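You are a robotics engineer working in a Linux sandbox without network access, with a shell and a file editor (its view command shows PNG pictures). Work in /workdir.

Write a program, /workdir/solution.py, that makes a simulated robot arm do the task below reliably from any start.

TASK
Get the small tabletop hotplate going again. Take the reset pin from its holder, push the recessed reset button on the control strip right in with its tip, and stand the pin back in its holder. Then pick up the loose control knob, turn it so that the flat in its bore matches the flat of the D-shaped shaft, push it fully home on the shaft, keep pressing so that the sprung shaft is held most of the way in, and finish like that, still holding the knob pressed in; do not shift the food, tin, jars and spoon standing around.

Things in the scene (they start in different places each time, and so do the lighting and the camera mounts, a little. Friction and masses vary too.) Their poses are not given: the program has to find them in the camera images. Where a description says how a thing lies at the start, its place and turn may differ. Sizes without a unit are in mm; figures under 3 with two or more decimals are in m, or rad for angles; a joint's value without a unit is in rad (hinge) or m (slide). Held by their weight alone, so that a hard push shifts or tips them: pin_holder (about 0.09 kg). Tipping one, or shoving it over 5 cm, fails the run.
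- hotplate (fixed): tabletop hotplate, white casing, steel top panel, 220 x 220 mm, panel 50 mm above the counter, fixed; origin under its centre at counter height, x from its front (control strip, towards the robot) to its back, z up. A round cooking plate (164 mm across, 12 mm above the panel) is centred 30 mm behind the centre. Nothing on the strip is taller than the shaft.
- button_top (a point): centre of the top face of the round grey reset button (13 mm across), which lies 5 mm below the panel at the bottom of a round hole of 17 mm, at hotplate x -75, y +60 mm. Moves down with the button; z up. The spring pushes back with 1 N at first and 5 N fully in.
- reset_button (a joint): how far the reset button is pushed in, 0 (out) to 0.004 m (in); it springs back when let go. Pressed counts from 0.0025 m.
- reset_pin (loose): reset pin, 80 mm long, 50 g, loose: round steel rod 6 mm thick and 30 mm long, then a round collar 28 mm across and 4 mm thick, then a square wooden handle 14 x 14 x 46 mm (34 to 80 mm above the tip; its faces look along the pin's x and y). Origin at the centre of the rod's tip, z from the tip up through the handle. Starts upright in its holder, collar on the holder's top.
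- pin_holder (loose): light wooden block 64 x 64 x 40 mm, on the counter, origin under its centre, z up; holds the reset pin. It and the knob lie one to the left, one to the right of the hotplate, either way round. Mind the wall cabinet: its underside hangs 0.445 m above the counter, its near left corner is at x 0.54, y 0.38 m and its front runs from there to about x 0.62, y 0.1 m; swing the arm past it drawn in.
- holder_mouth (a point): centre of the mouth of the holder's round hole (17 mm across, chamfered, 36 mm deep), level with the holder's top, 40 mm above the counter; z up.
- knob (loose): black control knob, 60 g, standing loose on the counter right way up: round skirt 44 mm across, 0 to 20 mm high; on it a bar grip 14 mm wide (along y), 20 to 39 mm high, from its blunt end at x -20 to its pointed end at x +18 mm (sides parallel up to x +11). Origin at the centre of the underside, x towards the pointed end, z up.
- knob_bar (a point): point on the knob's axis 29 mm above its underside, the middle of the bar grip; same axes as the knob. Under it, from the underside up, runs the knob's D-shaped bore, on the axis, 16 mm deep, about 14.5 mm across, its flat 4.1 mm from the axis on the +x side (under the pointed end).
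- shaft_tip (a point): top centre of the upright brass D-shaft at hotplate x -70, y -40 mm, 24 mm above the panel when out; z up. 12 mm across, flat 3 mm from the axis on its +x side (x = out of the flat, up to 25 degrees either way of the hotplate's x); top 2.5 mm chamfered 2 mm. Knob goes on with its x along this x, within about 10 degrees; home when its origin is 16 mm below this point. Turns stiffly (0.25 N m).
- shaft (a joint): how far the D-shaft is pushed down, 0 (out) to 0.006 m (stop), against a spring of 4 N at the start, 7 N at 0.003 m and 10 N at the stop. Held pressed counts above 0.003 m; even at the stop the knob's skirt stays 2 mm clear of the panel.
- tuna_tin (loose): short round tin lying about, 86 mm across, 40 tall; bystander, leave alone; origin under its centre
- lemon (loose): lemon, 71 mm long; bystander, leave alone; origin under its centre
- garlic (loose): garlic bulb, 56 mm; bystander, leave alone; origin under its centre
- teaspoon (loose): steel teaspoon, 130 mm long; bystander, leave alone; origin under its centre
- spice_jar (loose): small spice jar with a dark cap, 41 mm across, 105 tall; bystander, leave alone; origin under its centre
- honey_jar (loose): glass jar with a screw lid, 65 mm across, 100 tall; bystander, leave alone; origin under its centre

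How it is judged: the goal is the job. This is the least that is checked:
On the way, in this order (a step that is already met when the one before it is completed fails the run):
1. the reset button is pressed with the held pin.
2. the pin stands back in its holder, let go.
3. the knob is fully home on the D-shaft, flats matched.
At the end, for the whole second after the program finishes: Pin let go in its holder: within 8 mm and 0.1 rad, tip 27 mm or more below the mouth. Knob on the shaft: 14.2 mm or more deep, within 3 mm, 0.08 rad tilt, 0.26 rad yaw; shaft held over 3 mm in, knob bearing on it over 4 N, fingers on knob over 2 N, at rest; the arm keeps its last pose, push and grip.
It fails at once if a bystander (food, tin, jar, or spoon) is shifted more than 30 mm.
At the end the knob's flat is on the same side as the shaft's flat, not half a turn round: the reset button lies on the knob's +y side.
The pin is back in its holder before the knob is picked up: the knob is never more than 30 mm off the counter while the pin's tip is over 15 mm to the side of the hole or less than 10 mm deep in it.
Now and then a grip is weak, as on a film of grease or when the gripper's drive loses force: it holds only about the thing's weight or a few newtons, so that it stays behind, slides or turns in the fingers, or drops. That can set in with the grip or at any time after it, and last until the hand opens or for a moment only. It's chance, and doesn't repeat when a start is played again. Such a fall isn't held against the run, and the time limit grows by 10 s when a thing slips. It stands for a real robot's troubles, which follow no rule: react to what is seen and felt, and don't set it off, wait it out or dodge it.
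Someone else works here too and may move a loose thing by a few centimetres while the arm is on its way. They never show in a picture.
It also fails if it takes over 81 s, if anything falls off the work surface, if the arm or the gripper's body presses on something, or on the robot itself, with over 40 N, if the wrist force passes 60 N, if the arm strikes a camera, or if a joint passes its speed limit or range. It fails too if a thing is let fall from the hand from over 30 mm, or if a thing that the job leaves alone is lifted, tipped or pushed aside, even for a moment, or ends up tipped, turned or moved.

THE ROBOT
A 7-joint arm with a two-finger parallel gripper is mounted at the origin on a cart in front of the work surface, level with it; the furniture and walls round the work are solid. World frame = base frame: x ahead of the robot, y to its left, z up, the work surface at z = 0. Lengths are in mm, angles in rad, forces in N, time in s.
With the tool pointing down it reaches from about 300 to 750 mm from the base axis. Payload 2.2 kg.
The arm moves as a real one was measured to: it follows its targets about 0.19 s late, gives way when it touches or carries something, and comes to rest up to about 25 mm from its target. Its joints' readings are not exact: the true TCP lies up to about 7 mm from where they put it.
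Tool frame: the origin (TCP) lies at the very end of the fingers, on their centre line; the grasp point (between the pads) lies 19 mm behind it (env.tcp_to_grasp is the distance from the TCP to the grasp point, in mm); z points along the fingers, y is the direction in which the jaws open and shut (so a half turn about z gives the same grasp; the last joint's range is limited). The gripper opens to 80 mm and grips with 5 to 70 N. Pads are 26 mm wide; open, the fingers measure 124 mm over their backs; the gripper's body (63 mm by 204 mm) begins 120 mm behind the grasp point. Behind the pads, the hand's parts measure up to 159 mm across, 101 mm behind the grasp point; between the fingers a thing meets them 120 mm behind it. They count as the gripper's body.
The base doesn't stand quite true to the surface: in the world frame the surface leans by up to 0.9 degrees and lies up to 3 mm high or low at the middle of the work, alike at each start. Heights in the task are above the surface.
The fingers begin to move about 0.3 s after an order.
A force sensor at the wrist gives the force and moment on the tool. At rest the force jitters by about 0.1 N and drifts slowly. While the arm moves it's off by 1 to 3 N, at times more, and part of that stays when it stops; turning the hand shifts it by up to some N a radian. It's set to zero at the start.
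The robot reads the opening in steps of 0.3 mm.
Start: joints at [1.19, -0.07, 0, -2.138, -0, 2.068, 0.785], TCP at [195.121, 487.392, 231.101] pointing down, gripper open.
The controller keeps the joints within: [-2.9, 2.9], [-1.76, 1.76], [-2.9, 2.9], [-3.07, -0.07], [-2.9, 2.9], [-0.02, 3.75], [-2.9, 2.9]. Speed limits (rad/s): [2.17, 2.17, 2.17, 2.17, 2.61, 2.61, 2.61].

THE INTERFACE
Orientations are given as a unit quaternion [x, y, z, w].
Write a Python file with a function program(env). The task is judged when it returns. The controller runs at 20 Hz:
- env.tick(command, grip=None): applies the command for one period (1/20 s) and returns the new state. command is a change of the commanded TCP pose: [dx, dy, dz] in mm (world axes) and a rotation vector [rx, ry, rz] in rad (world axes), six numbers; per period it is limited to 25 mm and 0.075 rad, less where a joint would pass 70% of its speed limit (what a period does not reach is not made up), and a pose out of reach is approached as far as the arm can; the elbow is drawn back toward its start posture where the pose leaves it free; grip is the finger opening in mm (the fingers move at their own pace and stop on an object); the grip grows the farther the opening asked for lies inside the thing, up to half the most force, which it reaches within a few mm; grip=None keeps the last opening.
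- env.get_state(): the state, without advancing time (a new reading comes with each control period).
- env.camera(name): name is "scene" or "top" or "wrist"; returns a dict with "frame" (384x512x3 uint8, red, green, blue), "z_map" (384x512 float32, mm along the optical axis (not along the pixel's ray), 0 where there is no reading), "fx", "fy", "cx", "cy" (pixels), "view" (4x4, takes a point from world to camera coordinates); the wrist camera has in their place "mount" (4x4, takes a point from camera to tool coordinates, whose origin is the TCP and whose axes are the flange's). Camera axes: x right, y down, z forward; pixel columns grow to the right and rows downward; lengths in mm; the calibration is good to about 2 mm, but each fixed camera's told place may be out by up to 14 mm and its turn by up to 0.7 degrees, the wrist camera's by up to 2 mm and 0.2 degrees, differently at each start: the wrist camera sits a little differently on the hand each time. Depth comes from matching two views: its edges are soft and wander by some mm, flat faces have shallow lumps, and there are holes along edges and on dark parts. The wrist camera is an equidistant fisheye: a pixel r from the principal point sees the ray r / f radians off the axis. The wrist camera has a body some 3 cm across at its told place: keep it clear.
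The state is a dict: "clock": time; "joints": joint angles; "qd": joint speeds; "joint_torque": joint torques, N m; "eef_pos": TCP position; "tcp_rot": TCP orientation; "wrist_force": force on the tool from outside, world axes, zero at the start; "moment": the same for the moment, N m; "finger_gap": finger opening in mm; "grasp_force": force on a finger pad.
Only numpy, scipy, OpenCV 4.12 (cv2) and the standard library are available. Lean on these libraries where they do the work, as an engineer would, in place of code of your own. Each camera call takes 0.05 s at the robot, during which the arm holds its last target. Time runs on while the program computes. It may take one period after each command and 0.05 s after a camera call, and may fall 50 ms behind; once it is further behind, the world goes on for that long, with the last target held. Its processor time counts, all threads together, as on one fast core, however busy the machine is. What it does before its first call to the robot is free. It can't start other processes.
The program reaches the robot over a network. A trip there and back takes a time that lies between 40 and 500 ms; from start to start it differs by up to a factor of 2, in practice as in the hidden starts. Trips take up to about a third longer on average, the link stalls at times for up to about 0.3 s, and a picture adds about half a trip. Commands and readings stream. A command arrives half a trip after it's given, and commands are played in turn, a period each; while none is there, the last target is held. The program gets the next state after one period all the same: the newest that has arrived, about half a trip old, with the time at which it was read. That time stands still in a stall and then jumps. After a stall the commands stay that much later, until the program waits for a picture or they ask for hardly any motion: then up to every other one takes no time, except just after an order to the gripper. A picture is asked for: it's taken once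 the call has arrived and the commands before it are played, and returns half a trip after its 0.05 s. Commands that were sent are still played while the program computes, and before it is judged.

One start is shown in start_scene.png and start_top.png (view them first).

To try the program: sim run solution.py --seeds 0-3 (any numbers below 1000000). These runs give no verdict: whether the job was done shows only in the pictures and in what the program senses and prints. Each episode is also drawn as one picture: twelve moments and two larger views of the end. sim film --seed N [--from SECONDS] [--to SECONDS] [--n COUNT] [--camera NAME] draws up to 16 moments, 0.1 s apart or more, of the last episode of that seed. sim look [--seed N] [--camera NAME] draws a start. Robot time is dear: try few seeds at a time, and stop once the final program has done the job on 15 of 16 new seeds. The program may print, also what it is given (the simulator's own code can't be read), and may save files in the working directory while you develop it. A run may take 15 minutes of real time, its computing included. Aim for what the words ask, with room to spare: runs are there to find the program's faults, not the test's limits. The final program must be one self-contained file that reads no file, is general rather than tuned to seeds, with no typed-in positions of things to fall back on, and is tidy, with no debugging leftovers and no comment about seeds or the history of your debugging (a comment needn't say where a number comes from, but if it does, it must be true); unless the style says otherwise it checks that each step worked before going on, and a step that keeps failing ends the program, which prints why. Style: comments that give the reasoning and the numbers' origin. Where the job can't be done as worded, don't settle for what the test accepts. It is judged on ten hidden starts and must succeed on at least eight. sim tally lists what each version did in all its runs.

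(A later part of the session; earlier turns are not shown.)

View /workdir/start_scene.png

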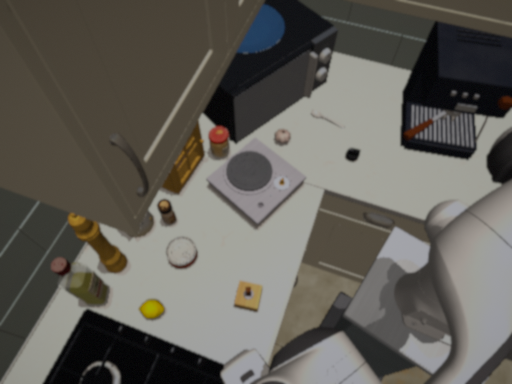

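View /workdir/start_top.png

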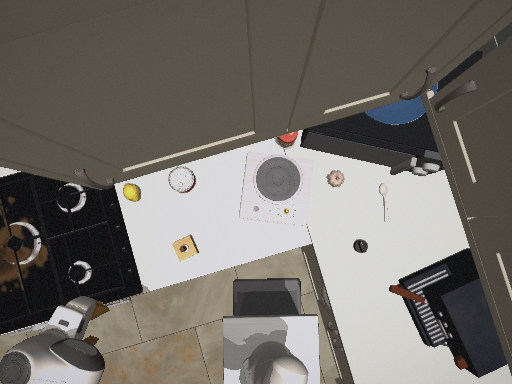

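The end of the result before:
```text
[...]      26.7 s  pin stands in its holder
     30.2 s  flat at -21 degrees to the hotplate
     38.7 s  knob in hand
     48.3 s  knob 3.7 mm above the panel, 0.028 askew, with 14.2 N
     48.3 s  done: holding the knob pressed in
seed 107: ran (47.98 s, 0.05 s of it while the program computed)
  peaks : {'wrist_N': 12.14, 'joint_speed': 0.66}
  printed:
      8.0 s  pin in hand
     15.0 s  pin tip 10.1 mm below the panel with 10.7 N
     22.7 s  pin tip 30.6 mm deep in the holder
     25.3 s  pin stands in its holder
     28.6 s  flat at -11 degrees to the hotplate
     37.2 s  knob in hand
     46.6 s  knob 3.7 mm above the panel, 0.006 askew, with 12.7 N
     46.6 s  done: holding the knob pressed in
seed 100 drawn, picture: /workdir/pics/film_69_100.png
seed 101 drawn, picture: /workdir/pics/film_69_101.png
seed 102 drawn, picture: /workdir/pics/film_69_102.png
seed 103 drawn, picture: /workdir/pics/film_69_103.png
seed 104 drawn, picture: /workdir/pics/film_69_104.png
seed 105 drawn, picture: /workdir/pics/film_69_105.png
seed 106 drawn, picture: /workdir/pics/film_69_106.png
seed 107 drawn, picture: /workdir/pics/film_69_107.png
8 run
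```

```bash
cd /workdir; sed -n '1,400p' solution.py
```

```bash
cd /workdir; sed -n '401,/^# -* the job/p' solution.py
```

View /workdir/pics/film_69_104.png

```text
"""Reset the hotplate with the pin, stow the pin, then fit the knob and hold it in.

The top camera only tells roughly where things are (its pose may be 14 mm and
0.7 degrees out).  Every contact is aimed from a wrist picture taken a few
centimetres away, which shows the held thing and its target together, so that
the errors of the joint readings and of the camera mount largely cancel.
Contacts are made under force guard and are then checked in a new picture.

Lengths are in mm, angles in rad, forces in N.  A pose is the array
[x, y, z, yaw, pitch]: the jaws always open horizontally, yaw is the heading of
the tool's x (the camera's side), and pitch 0 points straight down.
"""
from collections import deque, namedtuple

import cv2
import numpy as np
from scipy.optimize import least_squares
from scipy.spatial.transform import Rotation

DT = 0.05
UP = np.array([0.0, 0.0, 1.0])

# Sizes from the task description.
PANEL_HEIGHT = 50
BUTTON_ON_HOTPLATE = (-75, 60)
SHAFT_ON_HOTPLATE = (-70, -40)
SHAFT_HEIGHT = 24
BUTTON_FULLY_IN = 5 + 4         # below the panel: recess plus travel
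HOLDER_HEIGHT = 40
ROD_LENGTH, COLLAR_TOP, PIN_LENGTH = 30, 34, 80
SKIRT_RADIUS, SKIRT_TOP, KNOB_HEIGHT = 22, 20, 39
# Heights of the knob's underside above the panel: when home on the raised shaft, and
# when that is half-way in.  (Measured: it meets a hard stop at about 4 mm.)
KNOB_HOME, KNOB_PRESSED = SHAFT_HEIGHT - 16, 5
CABINET_FRONT = (540, 380), (620, 100)
# With the TCP over about 50 mm up, the wrist's housing stands higher than the cabinet's
# underside.  Its radius is taken as 45 mm; the rest is margin.
WRIST_ROOM = 65

# Outlines (x, z) of the two held things, as far as the camera sees them between the fingers.
PIN_OUTLINE = np.array([(3, 0), (3, 30), (14, 30), (14, 34), (7, 34), (7, 80), (-7, 80)], float)
KNOB_OUTLINE = np.array([(22, 0), (22, 20), (18, 20), (18, 39), (-20, 39)], float)

# The lowest point of hand or load crosses the scene 18 mm above the shaft, the
# tallest thing on the way.  Staying that low also keeps any fall short.
CARRY_HEIGHT = PANEL_HEIGHT + SHAFT_HEIGHT + 18
OPEN, AJAR, SHUT = 80, 40, 0    # ajar: 13 mm spare on each side of handle or bar
EMPTY = 5.5                     # 14 mm of handle or bar reads 11 in the soft pads, 8 in their corners
FIRM_GRIP = 25                  # a sound grip reads 35 N
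ATTEMPTS = 4

# To handle a fallen pin the hand slants.  It must lie to the side, at about this
# angle to the line from the base: further in the wrist folds up, further out it
# meets the jars and the cabinet.
SIDEWAYS = np.radians(100)


class Failure(Exception):
    """A step cannot be done; the program ends."""


class Dropped(Exception):
    """The held thing has left the fingers."""


# ---------------------------------------------------------------- geometry

def heading(yaw):
    return np.array([np.cos(yaw), np.sin(yaw), 0.0])


def azimuth(point):
    return np.arctan2(point[1], point[0])


def nearest_turn(angle, to, period):
    """The angle, changed by whole periods so as to lie closest to `to`."""
    return to + (angle - to + period / 2) % period - period / 2


def orientation(pose):
    return Rotation.from_euler("ZYX", [pose[3], pose[4], np.pi])


def apart(points, point):
    """Horizontal distance."""
    return np.hypot(points[..., 0] - point[0], points[..., 1] - point[1])


Rectangle = namedtuple("Rectangle", "centre short long yaw")


def rectangle(points):
    """The least level rectangle round a patch of points; yaw is that of its long side."""
    centre, (a, b), degrees = cv2.minAreaRect(points[:, :2].astype(np.float32))
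    return Rectangle(np.r_[centre, np.median(points[:, 2])], min(a, b), max(a, b),
                     np.radians(degrees + (90 if b > a else 0)))


def patches(mask, least):
    """Pixel indices of each connected patch of at least `least` pixels."""
    count, labels, stats, _ = cv2.connectedComponentsWithStats(mask.astype(np.uint8))
    for label in range(1, count):
        x, y, w, h, area = stats[label]
        if area >= least:
            rows, columns = np.nonzero(labels[y:y + h, x:x + w] == label)
            yield rows + y, columns + x


def square(size):
    return np.ones((size, size), np.uint8)


class Plane:
    """The level surface that most of the points lie on."""

    def __init__(self, points, tolerances):
        design = np.c_[points[:, :2], np.ones(len(points))]
        self.k = np.array([0, 0, np.median(points[:, 2])])
        for tolerance in tolerances:
            on = abs(design @ self.k - points[:, 2]) < tolerance
            self.k = np.linalg.lstsq(design[on], points[on, 2], rcond=None)[0]

    def height(self, points):
        return points[..., 2] - points[..., :2] @ self.k[:2] - self.k[2]

    def under(self, point):
        return point - self.height(point) * UP


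# ---------------------------------------------------------------- the arm

# Modified Denavit-Hartenberg table (a, d, alpha) of a Franka arm, which
# reproduces this robot's TCP readings from its joint readings.
LINKS = [(0, 333, 0), (0, 0, -np.pi / 2), (0, 316, np.pi / 2), (82.5, 0, np.pi / 2),
         (-82.5, 384, -np.pi / 2), (0, 0, np.pi / 2), (88, 0, np.pi / 2)]
# Assumed gains of the arm's own controller (SI units, Cartesian part at the flange).
# They give 0.9 N/mm for pressing down, where about 0.75 was measured.
JOINT_STIFFNESS = np.diag([40.0, 30, 50, 25, 35, 25, 10])
FLANGE_STIFFNESS = np.diag([750.0, 750, 750, 15, 15, 15])
# Joint friction (N m) read off logged moves with those gains, and set a little
# low: too much compensation makes the arm hunt.
FRICTION = np.array([0.3, 1.0, 0.3, 1.1, 0.6, 0.5, 0.3])
# The last joint stands at 0.785 when the tool heads away from the base and ends
# at +-2.9; this is its span as tool yaw minus azimuth, less 0.2 at each end.
YAW_SPAN = (0.785 - 2.7, 0.785 + 2.7)


def arm_model(joints, tcp):
    """The TCP's Jacobian, and the shift of the target that yields a unit of joint torque."""
    frame, axes, origins = np.eye(4), [], []
    for (a, d, alpha), angle in zip(LINKS, joints):
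        ca, sa, c, s = np.cos(alpha), np.sin(alpha), np.cos(angle), np.sin(angle)
        frame = frame @ np.array([[c, -s, 0, a], [s * ca, c * ca, -sa, -d * sa],
                                  [s * sa, c * sa, ca, d * ca], [0, 0, 0, 1]])
        axes.append(frame[:3, 2])
        origins.append(frame[:3, 3])
    axes, origins = np.array(axes), np.array(origins)
    jacobian = np.c_[np.cross(axes, tcp - origins), axes].T
    at_flange = np.c_[np.cross(axes, origins[-1] + 107 * axes[-1] - origins) / 1000, axes].T
    stiffness = JOINT_STIFFNESS + at_flange.T @ FLANGE_STIFFNESS @ at_flange
    return jacobian, jacobian @ np.linalg.inv(stiffness)


def usable_yaw(yaw, point):
    """The same heading, counted so that the last joint gets there without crossing its stop."""
    return nearest_turn(yaw, azimuth(point) + np.mean(YAW_SPAN), 2 * np.pi)


def drawn_in(pose):
    """The pose, pulled back from the wall cabinet's front as far as the wrist needs."""
    (x0, y0), (x1, y1) = CABINET_FRONT
    outward = heading(np.arctan2(x1 - x0, y0 - y1))
    intrusion = (pose[:3] - [x0, y0, 0]) @ outward + WRIST_ROOM
    return np.r_[pose[:3] - max(intrusion, 0) * outward, pose[3:]]


class Arm:
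    """Makes the soft, sticky arm follow a reference pose to about a millimetre.

    Friction alone stops it up to 5 mm short.  So the command leads the reference
    by what each joint needs to slide the way it should go, and an integrator
    trims the rest (sag, load, model error).
    """

    LAG = 7         # periods from command to reading: 0.19 s plus a trip, measured 0.3-0.35 s
    GAIN = 2.5      # 1/s

    def __init__(self, env):
        self.env = env
        self.state = env.get_state()
        x_axis = self.rotation.apply([1, 0, 0])
        self.pose = np.r_[self.position, usable_yaw(azimuth(x_axis), self.position), 0]
        self.command = self.position.copy(), self.rotation
        self.trim = np.zeros(6)
        self.sliding = np.zeros(7)      # -1..1: the way each joint is being driven
        self.history = deque([(self.pose, self.trim)] * self.LAG, self.LAG)
        self.recent = deque([self.state] * 4, 4)
        self.slow_periods = 0
        self.holding = False

    @property
    def position(self):
        return self.state["eef_pos"]

    @property
    def rotation(self):
        return Rotation.from_quat(self.state["tcp_rot"])

    @property
    def force(self):
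        """Force on the tool, smoothed; its zero drifts, so use differences only."""
        return np.mean([state["wrist_force"] for state in self.recent], axis=0)

    def error(self, pose):
        return np.r_[pose[:3] - self.position, (orientation(pose) * self.rotation.inv()).as_rotvec()]

    def tick(self, pose=None, grip=None, free=True):
        """One period.  In contact (free=False) the integrator rests, or it would wind up."""
        pose = self.pose if pose is None else pose
        turn = orientation(pose)
        step = np.r_[pose[:3] - self.pose[:3], (turn * orientation(self.pose).inv()).as_rotvec()]
        length = np.linalg.norm(step[:3])
        fast = length > 2.5 or np.linalg.norm(step[3:]) > 0.01
        self.slow_periods = 0 if fast else self.slow_periods + 1
        fresh = self.recent[-1]["clock"] > self.recent[-2]["clock"]

        correction = np.zeros(6)
        if free and fresh and self.slow_periods > self.LAG:
            # Compare with the reference the reading answers to, and discount the
            # corrections still on their way (a Smith predictor).
            old_pose, old_trim = self.history[0]
            error = self.error(old_pose) - (self.trim - old_trim)
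            travelled = pose[:3] - old_pose[:3]
            if np.linalg.norm(travelled) > 1:       # error along the path is only timing
                error[:3] -= travelled * (travelled @ error[:3]) / (travelled @ travelled)
            correction = self.GAIN * DT * error
        self.trim = self.trim + correction

        jacobian, shift_per_torque = arm_model(self.state["joints"], self.position)
        # The friction lead changes sides over 3 mrad of wanted joint travel.
        wanted = np.linalg.pinv(jacobian) @ (step + correction)
        self.sliding = np.clip(self.sliding + wanted / 0.0015, -1, 1)
        lead = self.trim + shift_per_torque @ (FRICTION * self.sliding)
        if not free:
            # Pressed straight down, the arm would also swing outward by half as much and
            # twist the thing out of a weak grip.  Ask for a purely downward force instead.
            give = shift_per_torque @ jacobian[2]
            lead -= max(self.position[2] - pose[2], 0) * give / give[2] * [1, 1, 0, 1, 1, 1]
        position, rotation = pose[:3] + lead[:3], Rotation.from_rotvec(lead[3:]) * turn
        self.state = self.env.tick(np.r_[position - self.command[0],
                                         (rotation * self.command[1].inv()).as_rotvec()], grip)
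        self.command, self.pose = (position, rotation), pose
        self.history.append((pose, self.trim))
        self.recent.append(self.state)
        if self.holding and self.state["finger_gap"] < EMPTY:
            self.holding = False
            raise Dropped

    def wait(self, seconds, **options):
        for _ in range(round(seconds / DT)):
            self.tick(**options)

    def move(self, pose, grip=None):
        """A smooth straight move at up to 350 mm/s, 1 m/s2 and 1.2 rad/s, inside the controller's limits."""
        start, change = self.pose, pose - self.pose
        length = np.linalg.norm(change[:3])
        # The profile peaks at 1.5 times its mean speed.  Slanting the hand sideways
        # swings the elbow about twice as far, hence the lower rate for pitch.
        seconds = max(1.5 * length / 350, np.sqrt(6 * length / 1000), 3 * DT,
                      1.5 * np.hypot(change[3] / 1.2, change[4] / 0.7))
        for t in np.linspace(0, 1, int(np.ceil(seconds / DT)) + 1)[1:]:
            self.tick(start + t * t * (3 - 2 * t) * change, grip)

    def rise(self, height):
        if height > self.pose[2]:
            self.move(np.r_[self.pose[:2], height, self.pose[3:]])

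    def travel(self, pose, height, grip=None):
        """Up to the height, across, and down.  Straight chords keep the arm drawn in."""
        pose = np.r_[pose[:3], usable_yaw(pose[3], pose), pose[4]]
        slanting = abs(pose[4] - self.pose[4]) > 0.3
        if apart(pose, self.pose) > 60 or slanting:
            if apart(drawn_in(self.pose), self.pose) > 1:
                self.move(drawn_in(self.pose))
            self.rise(height - 5)
            if slanting and abs(pose[3] - self.pose[3]) > 0.8:
                # Turning a slanting hand would sweep the wrist out into the cabinet.
                self.move(np.r_[self.pose[:3], pose[3], 0] if abs(self.pose[4]) < 0.3
                          else np.r_[self.pose[:4], 0], grip)
                self.settle(4, 3)
            self.move(drawn_in(np.r_[pose[:2], max(height, pose[2]), pose[3:]]), grip)
            if slanting:
                # The elbow may have met its speed limit; what that lost must be trimmed back.
                self.settle(4, 3)
        elif pose[2] > self.pose[2] + 15:       # come clear before moving aside
            self.rise(pose[2])
        if not np.allclose(pose, self.pose):
            self.move(pose, grip)

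    def settle(self, tolerance=np.inf, patience=1.5):
        """Wait until the hand is all but still, and within the tolerance sideways."""
        self.wait((self.LAG + 1) * DT)
        for _ in range(round(patience / DT)):
            span = self.recent[-1]["clock"] - self.recent[0]["clock"]
            drift = np.linalg.norm(self.recent[-1]["eef_pos"] - self.recent[0]["eef_pos"])
            error = self.error(self.pose)
            if (drift < 5 * span and np.hypot(*error[:2]) < tolerance
                    and abs(error[2]) < 2 * tolerance and np.linalg.norm(error[3:]) < 0.02 * tolerance):
                return
            self.tick()

    def descend(self, floor, force, speed, zero=None):
        """Lower the reference to `floor`, or until `force` is felt; tells whether it was.

        The force goes on growing for the length of the lag: 0.25 N for each mm/s.
        """
        zero = self.force if zero is None else zero
        while self.pose[2] > floor + 1e-6:
            felt = self.force - zero
            if felt[2] > force:
                return True
            # Giving way sideways in contact (2 mm/s for each N) lets the chamfers guide.
            touching = felt[2] > 2
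            aside = 2 * DT * felt[:2] * touching
            step = min(speed * DT, self.pose[2] - floor)
            self.tick(self.pose + np.r_[aside, -step, 0, 0], free=not touching)
        return False

    def push(self, force, speed, stroke):
        """Press down to about the force; returns the force that it comes to."""
        zero = self.force
        self.descend(self.pose[2] - stroke, force - 0.25 * speed, speed)
        self.wait(0.5, free=False)
        return (self.force - zero)[2]

    def unload(self):
        """Take the spring out of a push by bringing the reference back to the hand."""
        start, end = self.pose, np.r_[self.position, self.pose[3:]]
        for t in np.linspace(0, 1, 7)[1:]:
            self.tick(start + t * (end - start), free=False)

    def grip(self, opening):
        """Work the fingers and wait for them (they start 0.3 s late)."""
        self.holding = False
        self.wait(0.45, grip=opening, free=False)
        for _ in range(20):
            self.tick(free=False)
            gap = self.state["finger_gap"]
            if abs(gap - opening) < 3 or (opening < gap and self.state["grasp_force"] > FIRM_GRIP):
                break
        self.wait(0.1, free=False)
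        self.holding = opening == SHUT and EMPTY < self.state["finger_gap"] < 17

    def look(self):
        picture = self.env.camera("wrist")
        self.state = self.env.get_state()
        return Shot(picture, self.position, self.rotation.as_matrix())


# ---------------------------------------------------------------- seeing

Layout = namedtuple("Layout", "button shaft yaw holder knob terrain")
# A held thing: its origin in tool coordinates, and how far its z leans towards tool x.
Held = namedtuple("Held", "origin lean")


def is_wood(hsv):
    """Orange to yellow: strong light clips the red channel."""
    return (hsv[..., 0] > 5) & (hsv[..., 0] < 36) & (hsv[..., 1] > 55)


class Terrain:
    """Heights above the counter on a 5 mm grid, for finding room to work in."""

    CELL, SIZE = 5, 360         # centred on the base

    def __init__(self, points, heights):
        grid = np.full((self.SIZE, self.SIZE), -1000, np.float32)
        np.maximum.at(grid, self.cells(points), heights)
        grid = cv2.morphologyEx(grid, cv2.MORPH_CLOSE, square(3))
        # Everything grows by 15 mm, for the top camera's error.
        self.highest, self.lowest = cv2.dilate(grid, square(7)), cv2.erode(grid, square(7))

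    def cells(self, points):
        cells = np.round(points[:, :2] / self.CELL).astype(int) + self.SIZE // 2
        return tuple(np.clip(cells, 0, self.SIZE - 1).T)

    def has_room(self, spot, towards, level):
        """Can a pin lie here, handle towards that heading, and a hand slant 45 degrees over it?"""
        along, across = np.mgrid[-50:171:10, -110:111:10].reshape(2, -1)
        cells = self.cells(spot + np.outer(along, heading(towards))
                           + np.outer(across, heading(towards + np.pi / 2)))
        highest, lowest = self.highest[cells] - level, self.lowest[cells] - level
        bed = (along <= 30) & (abs(across) <= 20)
        # The fingers widen from 25 mm a side to the body's 102, and their
        # underside starts 9 mm below the TCP.
        hand = (along >= 0) & (abs(across) <= 30 + 0.6 * along)
        return (highest[bed].max() < 9 and lowest[bed].min() > -9
                and np.all(highest[hand] < np.maximum(along[hand] - 15, 9)))
```

```text


def survey(picture):
    """Rough places of everything from the top camera, by height, size and colour."""
    depth = picture["z_map"]
    rows, columns = np.indices(depth.shape)
    camera = np.dstack([(columns - picture["cx"]) / picture["fx"] * depth,
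                        (rows - picture["cy"]) / picture["fy"] * depth, depth])
    to_world = np.linalg.inv(picture["view"])
    world = camera @ to_world[:3, :3].T + to_world[:3, 3]
    reach = apart(world, (0, 0))
    usable = (depth > 0) & (reach > 250) & (reach < 850) & (world[..., 0] > 100)
    counter = Plane(world[usable & (abs(world[..., 2]) < 35)][::5], (15, 8, 5))
    height = np.where(usable, counter.height(world), -100).astype(np.float32)
    height = cv2.medianBlur(height, 3)
    hsv = cv2.cvtColor(picture["frame"], cv2.COLOR_RGB2HSV)

    def best(name, mask, side, slack, suits=lambda pixels: True):
        found = []
        for pixels in patches(mask, 30):
            pixels = tuple(index[usable[pixels]] for index in pixels)
            centre, short, long, yaw = rectangle(world[pixels])
            misfit = max(abs(short - side), abs(long - side))
            if misfit < slack and suits(pixels):
                found.append((misfit, centre * [1, 1, 0], yaw))
        if not found:
            raise Failure(f"the top camera does not show the {name}")
        return min(found, key=lambda item: item[0])[1:]

    panel = ((height > 42) & (height < 70)).astype(np.uint8)
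    centre, yaw = best("hotplate", cv2.morphologyEx(panel, cv2.MORPH_OPEN, square(7)), 222, 45)
    yaw = nearest_turn(yaw, azimuth(centre), np.pi / 2)         # its front faces the robot

    def on_panel(place):
        return (centre + place[0] * heading(yaw) + place[1] * heading(yaw + np.pi / 2)
                + PANEL_HEIGHT * UP)

    # The holder is told from the lemon by the pin that sticks up from it.
    tallest = cv2.dilate(height, square(5))
    holder, _ = best("holder", is_wood(hsv) & (height > 28) & (height < 100), 64, 20,
                     lambda pixels: tallest[pixels].max() > np.median(height[pixels]) + 18)

    def dark_on_counter(pixels):
        """Glare can turn the black knob grey, so compare it with its surroundings."""
        distance = apart(world, world[pixels].mean(axis=0))
        ring = usable & (distance > 32) & (distance < 45)
        return (np.median(hsv[pixels][:, 2]) < 0.65 * np.percentile(hsv[ring][:, 2], 70)
                and np.median(hsv[ring][:, 2]) > 50 and np.median(height[pixels]) < 32)

    knob, _ = best("knob", height > 10, 41, 15, dark_on_counter)
    return Layout(on_panel(BUTTON_ON_HOTPLATE), on_panel(SHAFT_ON_HOTPLATE), yaw, holder, knob,
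                  Terrain(world[usable], height[usable]))


class Shot:
    """A wrist picture, with a point in tool and in world coordinates for each pixel."""

    def __init__(self, picture, position, rotation):
        self.picture, self.position, self.rotation = picture, position, rotation
        self.hsv = cv2.cvtColor(picture["frame"], cv2.COLOR_RGB2HSV)
        # Fill the depth holes (many lie on the black knob) from the nearest reading.
        holes = picture["z_map"] <= 0
        _, nearest = cv2.distanceTransformWithLabels(
            holes.astype(np.uint8), cv2.DIST_L2, 3, labelType=cv2.DIST_LABEL_PIXEL)
        depth = picture["z_map"][~holes][nearest - 1]
        rows, columns = np.indices(depth.shape, np.float32)
        x, y = (columns - picture["cx"]) / picture["fx"], (rows - picture["cy"]) / picture["fy"]
        angle = np.hypot(x, y) + 1e-9
        scale = np.tan(angle) / angle * depth
        camera = np.dstack([x * scale, y * scale, depth]).astype(np.float32)
        self.to_world = np.r_[np.c_[rotation, position], [[0, 0, 0, 1]]] @ picture["mount"]
        self.tool = cv2.transform(camera, picture["mount"][:3])
        self.world = cv2.transform(camera, self.to_world[:3])
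        self.eye = self.to_world[:3, 3]
        # All but the fingers (26 mm wide), their blurred edges and the hand behind them.
        x, _, z = np.moveaxis(self.tool, -1, 0)
        hand = (z < -60) | ((z < 1) & (abs(x) < 24))
        self.scene = cv2.dilate(hand.astype(np.uint8), square(5)) == 0

    def in_world(self, tool_point):
        return self.position + self.rotation @ tool_point

    def sample(self, image, points):
        """The image's values where a 2-D grid of world points appears."""
        camera = (points - self.eye) @ self.to_world[:3, :3]
        radius = np.hypot(camera[..., 0], camera[..., 1]) + 1e-9
        scale = np.arctan2(radius, camera[..., 2]) / radius
        columns = self.picture["cx"] + self.picture["fx"] * scale * camera[..., 0]
        rows = self.picture["cy"] + self.picture["fy"] * scale * camera[..., 1]
        return cv2.remap(image.astype(np.float32), columns.astype(np.float32),
                         rows.astype(np.float32), cv2.INTER_LINEAR)

    def surface(self, near, radius, slack):
        """The level surface within `slack` of the point's height around it, or None."""
        on = (self.scene & (apart(self.world, near) < radius)
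              & (abs(self.world[..., 2] - near[2]) < slack))
        return Plane(self.world[on][::3], (4, 2, 1.5)) if on.sum() > 300 else None

    def tops(self, near, radius):
        """Top faces of small upstanding things, nearest first, as (pixels, rectangle)."""
        z = cv2.medianBlur(np.ascontiguousarray(self.world[..., 2]), 3)
        highest = cv2.dilate(np.where(self.scene, z, -1e3).astype(np.float32), square(25))
        lowest = cv2.erode(np.where(self.scene, z, 1e3).astype(np.float32), square(41))
        mask = (self.scene & (z > highest - 3.5) & (z > lowest + 12)
                & (abs(self.world[..., 2] - z) < 3) & (apart(self.world, near) < radius))
        faces = [(pixels, rectangle(self.world[pixels])) for pixels in patches(mask, 40)]
        return sorted(faces, key=lambda face: apart(face[1].centre, near))

    def rim(self, image, centre, x_axis, y_axis, radius, half_arc, step):
        """Points (x, y from the centre) where the image first rises by `step`, going outward."""
        angles = np.linspace(-half_arc, half_arc, 31)
        radii = radius + np.arange(-5, 5.01, 0.2)
        rays = np.c_[np.cos(angles), np.sin(angles)]
        grid = centre + radii[None, :, None] * (rays @ np.array([x_axis, y_axis]))[:, None]
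        points = []
        for ray, values in zip(rays, self.sample(image, grid)):
            first = np.argmax(values > np.median(values[:8]) + step)
            if 5 <= first < len(radii) - 7:
                # The blurred edge's middle, found within 1.2 mm of where it sets in.
                window = slice(first - 5, first + 7)
                rise = np.clip(np.diff(values[window]), 0, None) ** 2
                points.append(ray * (0.1 + rise @ radii[window][:-1] / rise.sum()))
        return np.array(points).reshape(-1, 2)


def circle_centre(points, radius=None):
    """Robust centre of an arc, or None if too few of the points lie on it."""
    if len(points) < 12:
        return None

    def misfit(p):
        return apart(points, p) - (radius or p[2])

    start = [0, 0] if radius else [0, 0, np.median(apart(points, (0, 0)))]
    fit = least_squares(misfit, start, loss="cauchy", f_scale=0.3)
    return fit.x[:2] if np.sum(abs(fit.fun) < 0.6) >= 12 else None


def find_jaw_middle(shot):
    """Tool y midway between the open pads as this camera sees them (its mount may be 2 mm out)."""
    x, y, z = np.moveaxis(shot.tool, -1, 0)
    pads = (abs(x) < 8) & (z > -45) & (z < -10) & (abs(abs(y) - OPEN / 2) < 6)
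    return (np.median(y[pads & (y > 0)]) + np.median(y[pads & (y < 0)])) / 2


def find_hole(shot, near, radius):
    """Centre of the mouth of a 17 mm hole in the level surface at `near`, or None."""
    plane = shot.surface(near, radius, 12)
    if plane is None:
        return None
    height = plane.height(shot.world)
    # Where its ray crosses the surface, a pixel that sees below it marks the mouth.
    above = plane.height(shot.eye)
    crossing = shot.eye + (shot.world - shot.eye) * (above / np.maximum(above - height, 1))[..., None]
    for pixels in patches((height < -2) & (apart(crossing, near) < radius + 15), 100):
        centre, short, long, _ = rectangle(crossing[pixels])
        if short > 13 and long < 25 and shot.scene[pixels].all():
            return centre
    return None


def find_holder(shot, near):
    """What shows of the holder's top, as a rectangle, or None."""
    top = (shot.scene & is_wood(shot.hsv) & (apart(shot.world, near) < 130)
           & (abs(shot.world[..., 2] - HOLDER_HEIGHT) < 12))
    faces = []
    for pixels in patches(top, 600):
        points = shot.world[pixels]
        level = abs(points[:, 2] - np.median(points[:, 2])) < 2.5
        if level.mean() > 0.6:      # unlike the lemon
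            faces.append(rectangle(points[level]))
    faces = [face for face in faces if 45 < face.long < 80 and face.short > 20]
    return min(faces, key=lambda face: apart(face.centre, near), default=None)


def find_standing_pin(shot, near):
    """Centre of the handle's top and the heading of one of its faces, or None."""
    top_height = HOLDER_HEIGHT - ROD_LENGTH + PIN_LENGTH
    for pixels, (centre, short, long, yaw) in shot.tops(near, 100):
        if short > 10 and long < 20 and abs(centre[2] - top_height) < 12:
            return centre, yaw
    return None


def find_fallen_pin(shot, near, holder):
    """Middle of the handle of a pin that lies or leans, and its axis (tip to handle); or None."""
    z = cv2.medianBlur(np.ascontiguousarray(shot.world[..., 2]), 3)
    raised = z > cv2.erode(np.where(shot.scene, z, 1e3).astype(np.float32), square(31)) + 4
    brown = (shot.scene & raised & (shot.hsv[..., 0] < 19) & (shot.hsv[..., 1] > 70)
             & (apart(shot.world, near) < 250) & (abs(z - 50) < 55))
    block = find_holder(shot, holder)
    if block:       # in shadow the holder has the colour of the handle in the light
        offset = shot.world - block.centre
        brown &= ~((abs(offset @ heading(block.yaw)) < 36) & (offset[..., 2] < 3)
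                   & (abs(offset @ heading(block.yaw + np.pi / 2)) < 36))
    for pixels in patches(cv2.erode(brown.astype(np.uint8), square(3)), 120):
        points = shot.world[pixels].astype(float)
        mean = points.mean(axis=0)
        axes = np.linalg.svd(points - mean, full_matrices=False)[2]
        low, high = np.percentile((points - mean) @ axes.T, [1, 99], axis=0)
        if not (34 < high[0] - low[0] < 54 and 7 < high[1] - low[1] < 22):
            continue
        # The points lie on the faces towards the camera, some 6 mm from the axis.
        axis, sight = axes[0], mean - shot.eye
        sight -= axis * (axis @ sight)
        middle = mean + axis * (low[0] + high[0]) / 2 + 6 * sight / np.linalg.norm(sight)
        # The collar stands proud of the handle at the end towards the tip.
        offset = shot.world[shot.scene & (apart(shot.world, middle) < 40)] - middle
        along = offset @ axis
        radial = offset - along[:, None] * axis
        proud = (radial[:, 2] > 0) & (abs(np.linalg.norm(radial, axis=1) - 12) < 3.5)
        ahead, behind = (np.sum(proud & (abs(along - end) < 6)) for end in (25, -25))
        if max(ahead, behind) > 20:
            return middle, axis if behind > ahead else -axis
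    return None


def find_knob(shot, near, radius):
    """The top of the upright knob on its axis and the heading of its pointed end, or None."""
    for pixels, (centre, short, long, _) in shot.tops(near, radius):
        if not (10 < short < 19 and 31 < long < 44):
            continue
        around = shot.world[shot.scene & (apart(shot.world, centre) < SKIRT_RADIUS)]
        if np.mean(abs(centre[2] - around[:, 2] - (KNOB_HEIGHT - SKIRT_TOP)) < 3) < 0.25:
            continue        # no skirt round this bar
        points = shot.world[pixels][:, :2]
        centre[:2] = points.mean(axis=0)
        yaw = azimuth(np.linalg.svd(points - centre[:2], full_matrices=False)[2][0])

        def line_contrast(yaw):
            """A white line runs along the pointed half of the bar."""
            along, across = np.meshgrid(np.arange(5, 16), np.arange(-4, 4.1, 0.5), indexing="ij")
            values = shot.sample(shot.hsv[..., 2], centre + along[..., None] * heading(yaw)
                                 + across[..., None] * heading(yaw + np.pi / 2))
            return np.median(values[:, 4:-4].max(axis=1) - np.median(values, axis=1))

        yaw = max(yaw, yaw + np.pi, key=line_contrast)
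        # By the bar's outline, its centroid lies 2.7 mm behind the axis.
        return centre + 2.7 * heading(yaw), yaw
    return None


def find_shaft(shot, near, yaw):
    """Where the shaft's axis meets the panel, or None.

    It is the centre of the brass ring round the shaft's foot.  Colour edges are far
    sharper than depth edges, and saturation is not upset by the hand's shadow.
    """
    panel = shot.surface(near, 100, 10)
    if panel is None:
        return None
    brass = (shot.hsv[..., 1] > 65) & shot.scene & (apart(shot.world, near) < 35)
    height = panel.height(shot.world)
    tip = brass & (abs(height - SHAFT_HEIGHT) < 3)
    if tip.sum() < 30:
        return None
    foot = panel.under(np.median(shot.world[tip], axis=0) + heading(yaw))
    ring = brass & (height < 3) & (apart(shot.world, foot) < 12)
    if ring.sum() < 20:
        return None
    lift = np.median(height[ring]) * UP
    x_axis, y_axis = heading(yaw), heading(yaw + np.pi / 2)
    frame = shot.picture["frame"].astype(np.float32)
    paleness = 255 * frame[..., 2] / (frame[..., 0] + 1)
    centre = circle_centre(shot.rim(paleness, foot + lift, x_axis, y_axis, 9, 1.7, 50))
    return None if centre is None else foot + centre[0] * x_axis + centre[1] * y_axis


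def find_flat(shot, foot, yaw):
    """Heading of the shaft's flat, from the depth points on it; `yaw` is the first guess."""
    points = shot.world[apart(shot.world, foot) < 9] - foot
    points = points[(points[:, 2] > 4) & (points[:, 2] < 19)]       # between ring and chamfer
    for _ in range(4):
        x, y = points @ heading(yaw), points @ heading(yaw + np.pi / 2)
        on = (abs(y) < 3.8) & (x > 0)                               # the flat spans +-5.2 mm
        if on.sum() < 20:
            return None
        yaw -= np.arctan(np.polyfit(y[on], x[on], 1)[0])
    return yaw


def distance_to_outline(points, outline):
    edges = np.diff(outline, axis=0)
    offsets = points[..., None, :] - outline[:-1]
    along = np.clip((offsets * edges).sum(-1) / (edges * edges).sum(-1), 0, 1)
    return np.linalg.norm(offsets - along[..., None] * edges, axis=-1).min(axis=-1)


def find_held(shot, outline, expected):
    """Fit a held thing's outline to the depth points between the pads, or None.

    The pads leave it free only to slide along tool x and z and to turn about y.
    """
    x, y, z = np.moveaxis(shot.tool, -1, 0)
    middle = expected.origin[1]
    # Leave out the background: whatever the thing hangs over is below the shaft's top,
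    # and whatever it is pushed against is mostly 18 mm or more below the fingertips.
    background = min(PANEL_HEIGHT + SHAFT_HEIGHT + 7, shot.position[2] - 18)
    points = shot.tool[(abs(y - middle) < 2.5) & (abs(x) < 35) & (z > -70)
                       & (shot.world[..., 2] > background)]
    if len(points) < 80:
        return None
    points = points[::len(points) // 150 + 1][:, [0, 2]] * [1, -1]      # as (x, up)
    origin = expected.origin[[0, 2]] * [1, -1]

    def in_thing(points, lean):
        return points @ np.array([[np.cos(lean), np.sin(lean)], [-np.sin(lean), np.cos(lean)]])

    def misfit(p):
        return distance_to_outline(in_thing(points - p[:2], p[2]), outline)

    # Coarse search first: the thing turned about the TCP, then slid.
    slides = np.mgrid[-8:9:4, -40:21:4].reshape(2, -1).T
    starts = []
    for turn in np.linspace(-0.6, 0.6, 9):
        origins, lean = in_thing(origin, -turn) + slides, expected.lean + turn
        distances = distance_to_outline(in_thing(points[::3] - origins[:, None], lean), outline)
        costs = np.minimum(distances, 5).sum(axis=1)
        starts.append((costs.min(), *origins[costs.argmin()], lean))
    fit = min((least_squares(misfit, start[1:], loss="cauchy", f_scale=0.7, x_scale=[1, 1, 0.02],
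                             max_nfev=25) for start in sorted(starts)[:2]), key=lambda fit: fit.cost)
    if np.mean(fit.fun < 1.5) < 0.5:       # good fits score 0.7 to 1
        return None
    return Held(np.array([fit.x[0], middle, -fit.x[1]]), fit.x[2])


def find_held_knob(shot, expected):
    """As find_held, with the axis placed more finely by the skirt's silhouette."""
    held = find_held(shot, KNOB_OUTLINE, expected)
    if held is None:
        return None
    axes = np.array([[np.cos(held.lean), 0, np.sin(held.lean)], [0, -1, 0]])
    # The camera sees the skirt's side, so the silhouette is its bottom edge; the
    # fingers hide it beyond about 60 degrees either way.
    points = shot.rim(shot.hsv[..., 2], shot.in_world(held.origin), *(axes @ shot.rotation.T),
                      SKIRT_RADIUS, 1.0, 25)
    centre = circle_centre(points, SKIRT_RADIUS)
    if centre is None or np.linalg.norm(centre) > 2.5:      # glare; depth alone is good to 1 mm
        return held
    return Held(held.origin + centre @ axes, held.lean)


# ---------------------------------------------------------------- the job
```

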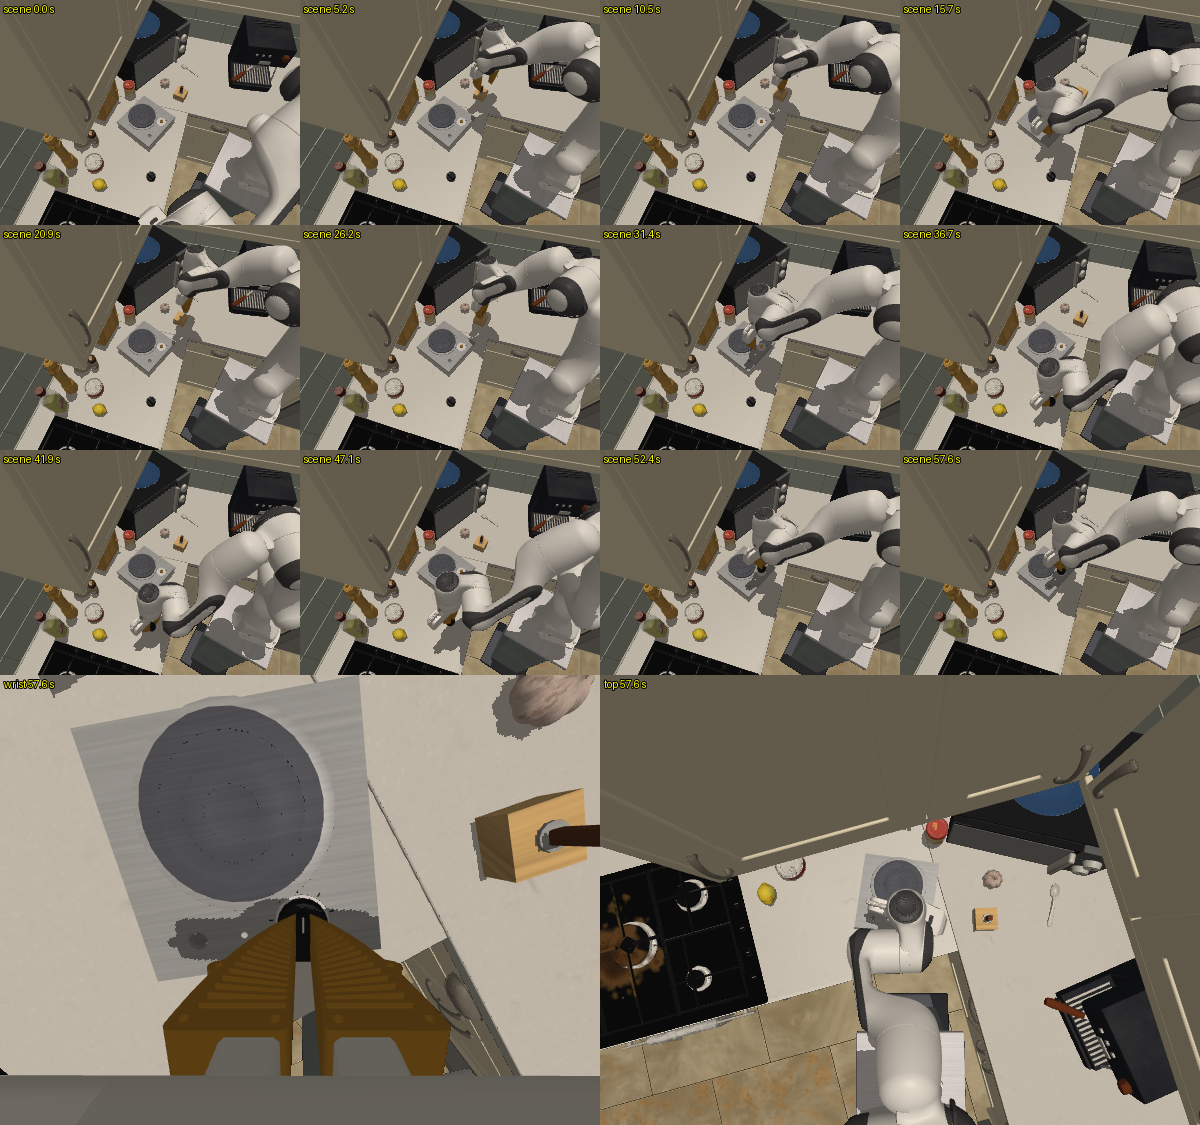

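```bash
cd /workdir; S='s/(forces smoothed over 0.04 s; joint_speed as a share of its limit)//'; sim run solution.py --seeds 108-115 | sed "$S"; sim tally | tail -15
```

```text
seed 108: ran (47.88 s)
  peaks : {'wrist_N': 11.87, 'joint_speed': 0.6}; upsets: ['knob was moved 27 mm at 27.3 s']
  printed:
      9.2 s  pin in hand
     16.1 s  pin tip 9.8 mm below the panel with 10.2 N
     23.0 s  pin tip 30.5 mm deep in the holder
     25.7 s  pin stands in its holder
     28.8 s  flat at -14 degrees to the hotplate
     36.8 s  knob in hand
     46.5 s  knob 3.9 mm above the panel, 0.010 askew, with 12.4 N
     46.5 s  done: holding the knob pressed in
seed 109: ran (51.4 s)
  peaks : {'wrist_N': 11.39, 'joint_speed': 0.41}
  printed:
     11.2 s  pin in hand
     18.5 s  pin tip 9.7 mm below the panel with 9.7 N
     27.1 s  pin tip 30.6 mm deep in the holder
     29.7 s  pin stands in its holder
     33.7 s  flat at -20 degrees to the hotplate
     41.7 s  knob in hand
     50.0 s  knob 3.8 mm above the panel, 0.029 askew, with 12.4 N
     50.0 s  done: holding the knob pressed in
seed 110: ran (53.38 s)
  peaks : {'wrist_N': 12.52, 'joint_speed': 0.37}
  printed:
     10.6 s  pin in hand
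     18.6 s  pin tip 9.8 mm below the panel with 10.9 N
     26.4 s  pin tip 30.5 mm deep in the holder
     29.8 s  pin stands in its holder
     33.6 s  flat at 7 degrees to the hotplate
     42.6 s  knob in hand
     52.0 s  knob 3.7 mm above the panel, 0.016 askew, with 13.1 N
     52.0 s  done: holding the knob pressed in
seed 111: ran (49.97 s)
  peaks : {'wrist_N': 12.32, 'joint_speed': 0.42}
  printed:
     10.2 s  pin in hand
     17.6 s  pin tip 9.8 mm below the panel with 11.0 N
     24.9 s  pin tip 30.6 mm deep in the holder
     27.8 s  pin stands in its holder
     31.1 s  flat at 3 degrees to the hotplate
     39.8 s  knob in hand
     48.6 s  knob 3.9 mm above the panel, 0.008 askew, with 13.1 N
     48.6 s  done: holding the knob pressed in
seed 112: ran (49.93 s, 0.06 s of it while the program computed)
  peaks : {'wrist_N': 11.32, 'joint_speed': 0.45}
  printed:
      9.8 s  pin in hand
     17.4 s  pin tip 9.7 mm below the panel with 10.9 N
     24.9 s  pin tip 30.3 mm deep in the holder
     27.6 s  pin stands in its holder
     30.8 s  flat at 12 degrees to the hotplate
     39.3 s  knob in hand
     48.6 s  knob 3.8 mm above the panel, 0.009 askew, with 12.3 N
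     48.6 s  done: holding the knob pressed in
seed 113: ran (45.91 s)
  peaks : {'wrist_N': 11.97, 'joint_speed': 0.3}
  printed:
      8.4 s  pin in hand
     15.0 s  pin tip 9.7 mm below the panel with 10.7 N
     22.4 s  pin tip 29.9 mm deep in the holder
     25.0 s  pin stands in its holder
     28.3 s  flat at 17 degrees to the hotplate
     35.7 s  knob in hand
     44.6 s  knob 4.0 mm above the panel, 0.011 askew, with 12.3 N
     44.6 s  done: holding the knob pressed in
seed 114: ran (49.08 s)
  peaks : {'wrist_N': 12.69, 'joint_speed': 0.44}
  printed:
     10.0 s  pin in hand
     17.0 s  pin tip 9.5 mm below the panel with 9.4 N
     24.3 s  pin tip 30.2 mm deep in the holder
     26.9 s  pin stands in its holder
     29.9 s  flat at -21 degrees to the hotplate
     38.4 s  knob in hand
     47.8 s  knob 4.0 mm above the panel, 0.005 askew, with 12.9 N
     47.8 s  done: holding the knob pressed in
seed 115: ran (46.23 s)
  peaks : {'wrist_N': 11.63, 'joint_speed': 0.42}
  printed:
      8.2 s  pin in hand
     15.2 s  pin tip 9.9 mm below the panel with 10.5 N
     23.0 s  pin tip 30.6 mm deep in the holder
     25.8 s  pin stands in its holder
     28.9 s  flat at 15 degrees to the hotplate
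     36.4 s  knob in hand
     44.9 s  knob 3.8 mm above the panel, 0.016 askew, with 12.0 N
     44.9 s  done: holding the knob pressed in
seed 108 drawn, picture: /workdir/pics/film_77_108.png
seed 109 drawn, picture: /workdir/pics/film_77_109.png
seed 110 drawn, picture: /workdir/pics/film_77_110.png
seed 111 drawn, picture: /workdir/pics/film_77_111.png
seed 112 drawn, picture: /workdir/pics/film_77_112.png
seed 113 drawn, picture: /workdir/pics/film_77_113.png
seed 114 drawn, picture: /workdir/pics/film_77_114.png
seed 115 drawn, picture: /workdir/pics/film_77_115.png
8 run
versions 1-8: 36 runs
version 9, x.py: 1 runs, on seeds 24; peak wrist force 53 N, highest fall 58 mm, largest shift of a thing to be left alone 0 mm
version 10, x.py: 8 runs, on seeds 8,14-15,20-23,25; peak wrist force 17 N, highest fall 0 mm, largest shift of a thing to be left alone 0 mm
version 11, x.py: 3 runs, on seeds 6,13,24; peak wrist force 5 N, highest fall 53 mm, largest shift of a thing to be left alone 0 mm
version 12, x.py: 3 runs, on seeds 6,13,24; peak wrist force 11 N, highest fall 54 mm, largest shift of a thing to be left alone 0 mm
version 13, x.py: 2 runs, on seeds 9,13; peak wrist force 12 N, highest fall 575 mm, largest shift of a thing to be left alone 0 mm
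version 14, x.py: 2 runs, on seeds 7,11; peak wrist force 16 N, highest fall 52 mm, largest shift of a thing to be left alone 0 mm
version 15, x.py: 2 runs, on seeds 6,13; peak wrist force 10 N, highest fall 49 mm, largest shift of a thing to be left alone 0 mm
version 16, x.py: 1 runs, on seeds 21; peak wrist force 13 N, highest fall 0 mm, largest shift of a thing to be left alone 0 mm
version 17, x.py: 1 runs, on seeds 13; peak wrist force 11 N, highest fall 44 mm, largest shift of a thing to be left alone 0 mm
version 18, x.py: 1 runs, on seeds 16; peak wrist force 11 N, highest fall 14 mm, largest shift of a thing to be left alone 0 mm
version 19, x.py: 1 runs, on seeds 21; peak wrist force 12 N, highest fall 0 mm, largest shift of a thing to be left alone 0 mm
version 20, solution.py as it stands: 16 runs, on seeds 100-115; peak wrist force 14 N, highest fall 0 mm, largest shift of a thing to be left alone 0 mm
```

```bash
cd /workdir; python3 -c "
import cv2,glob,numpy as np
T=[]
for s in range(100,116):
    i=cv2.imread(glob.glob('pics/film_*_%d.png'%s)[0]); t=np.hstack([i[800:1030,170:430],i[800:1030,760:1090][:, ::1]]); t=cv2.resize(t,(500,195)); cv2.putText(t,str(s),(3,18),0,.6,(0,0,255),2); T.append(t)
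cv2.imwrite('m.png',np.vstack([np.hstack(T[k:k+4]) for k in range(0,16,4)]))"
```

View /workdir/m.png

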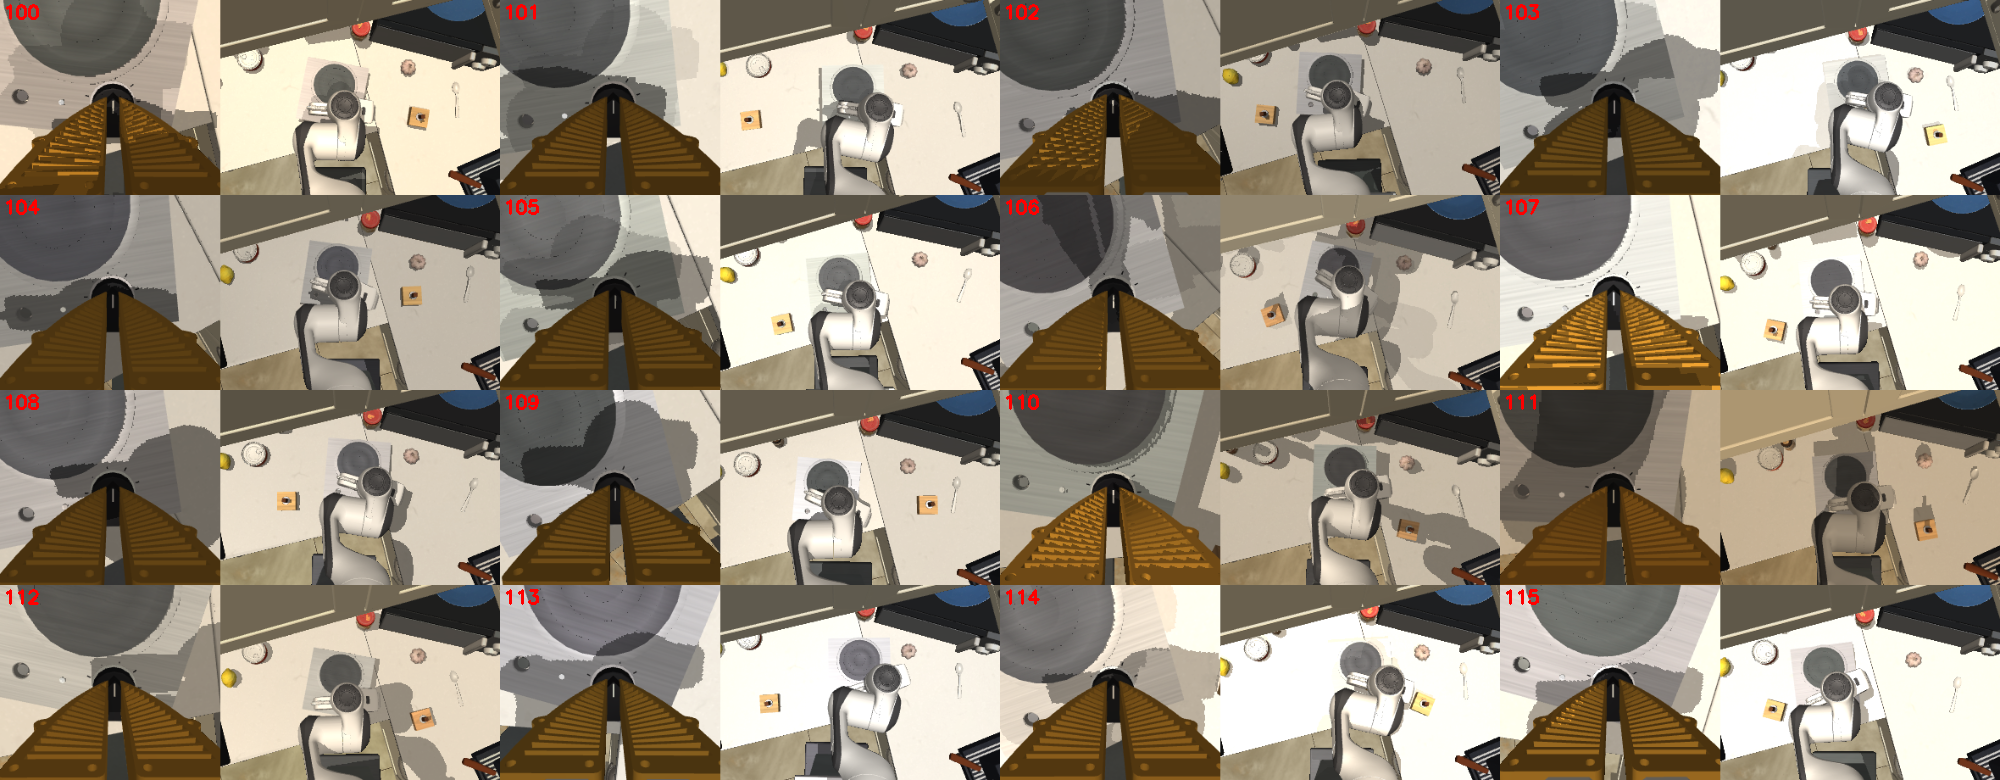

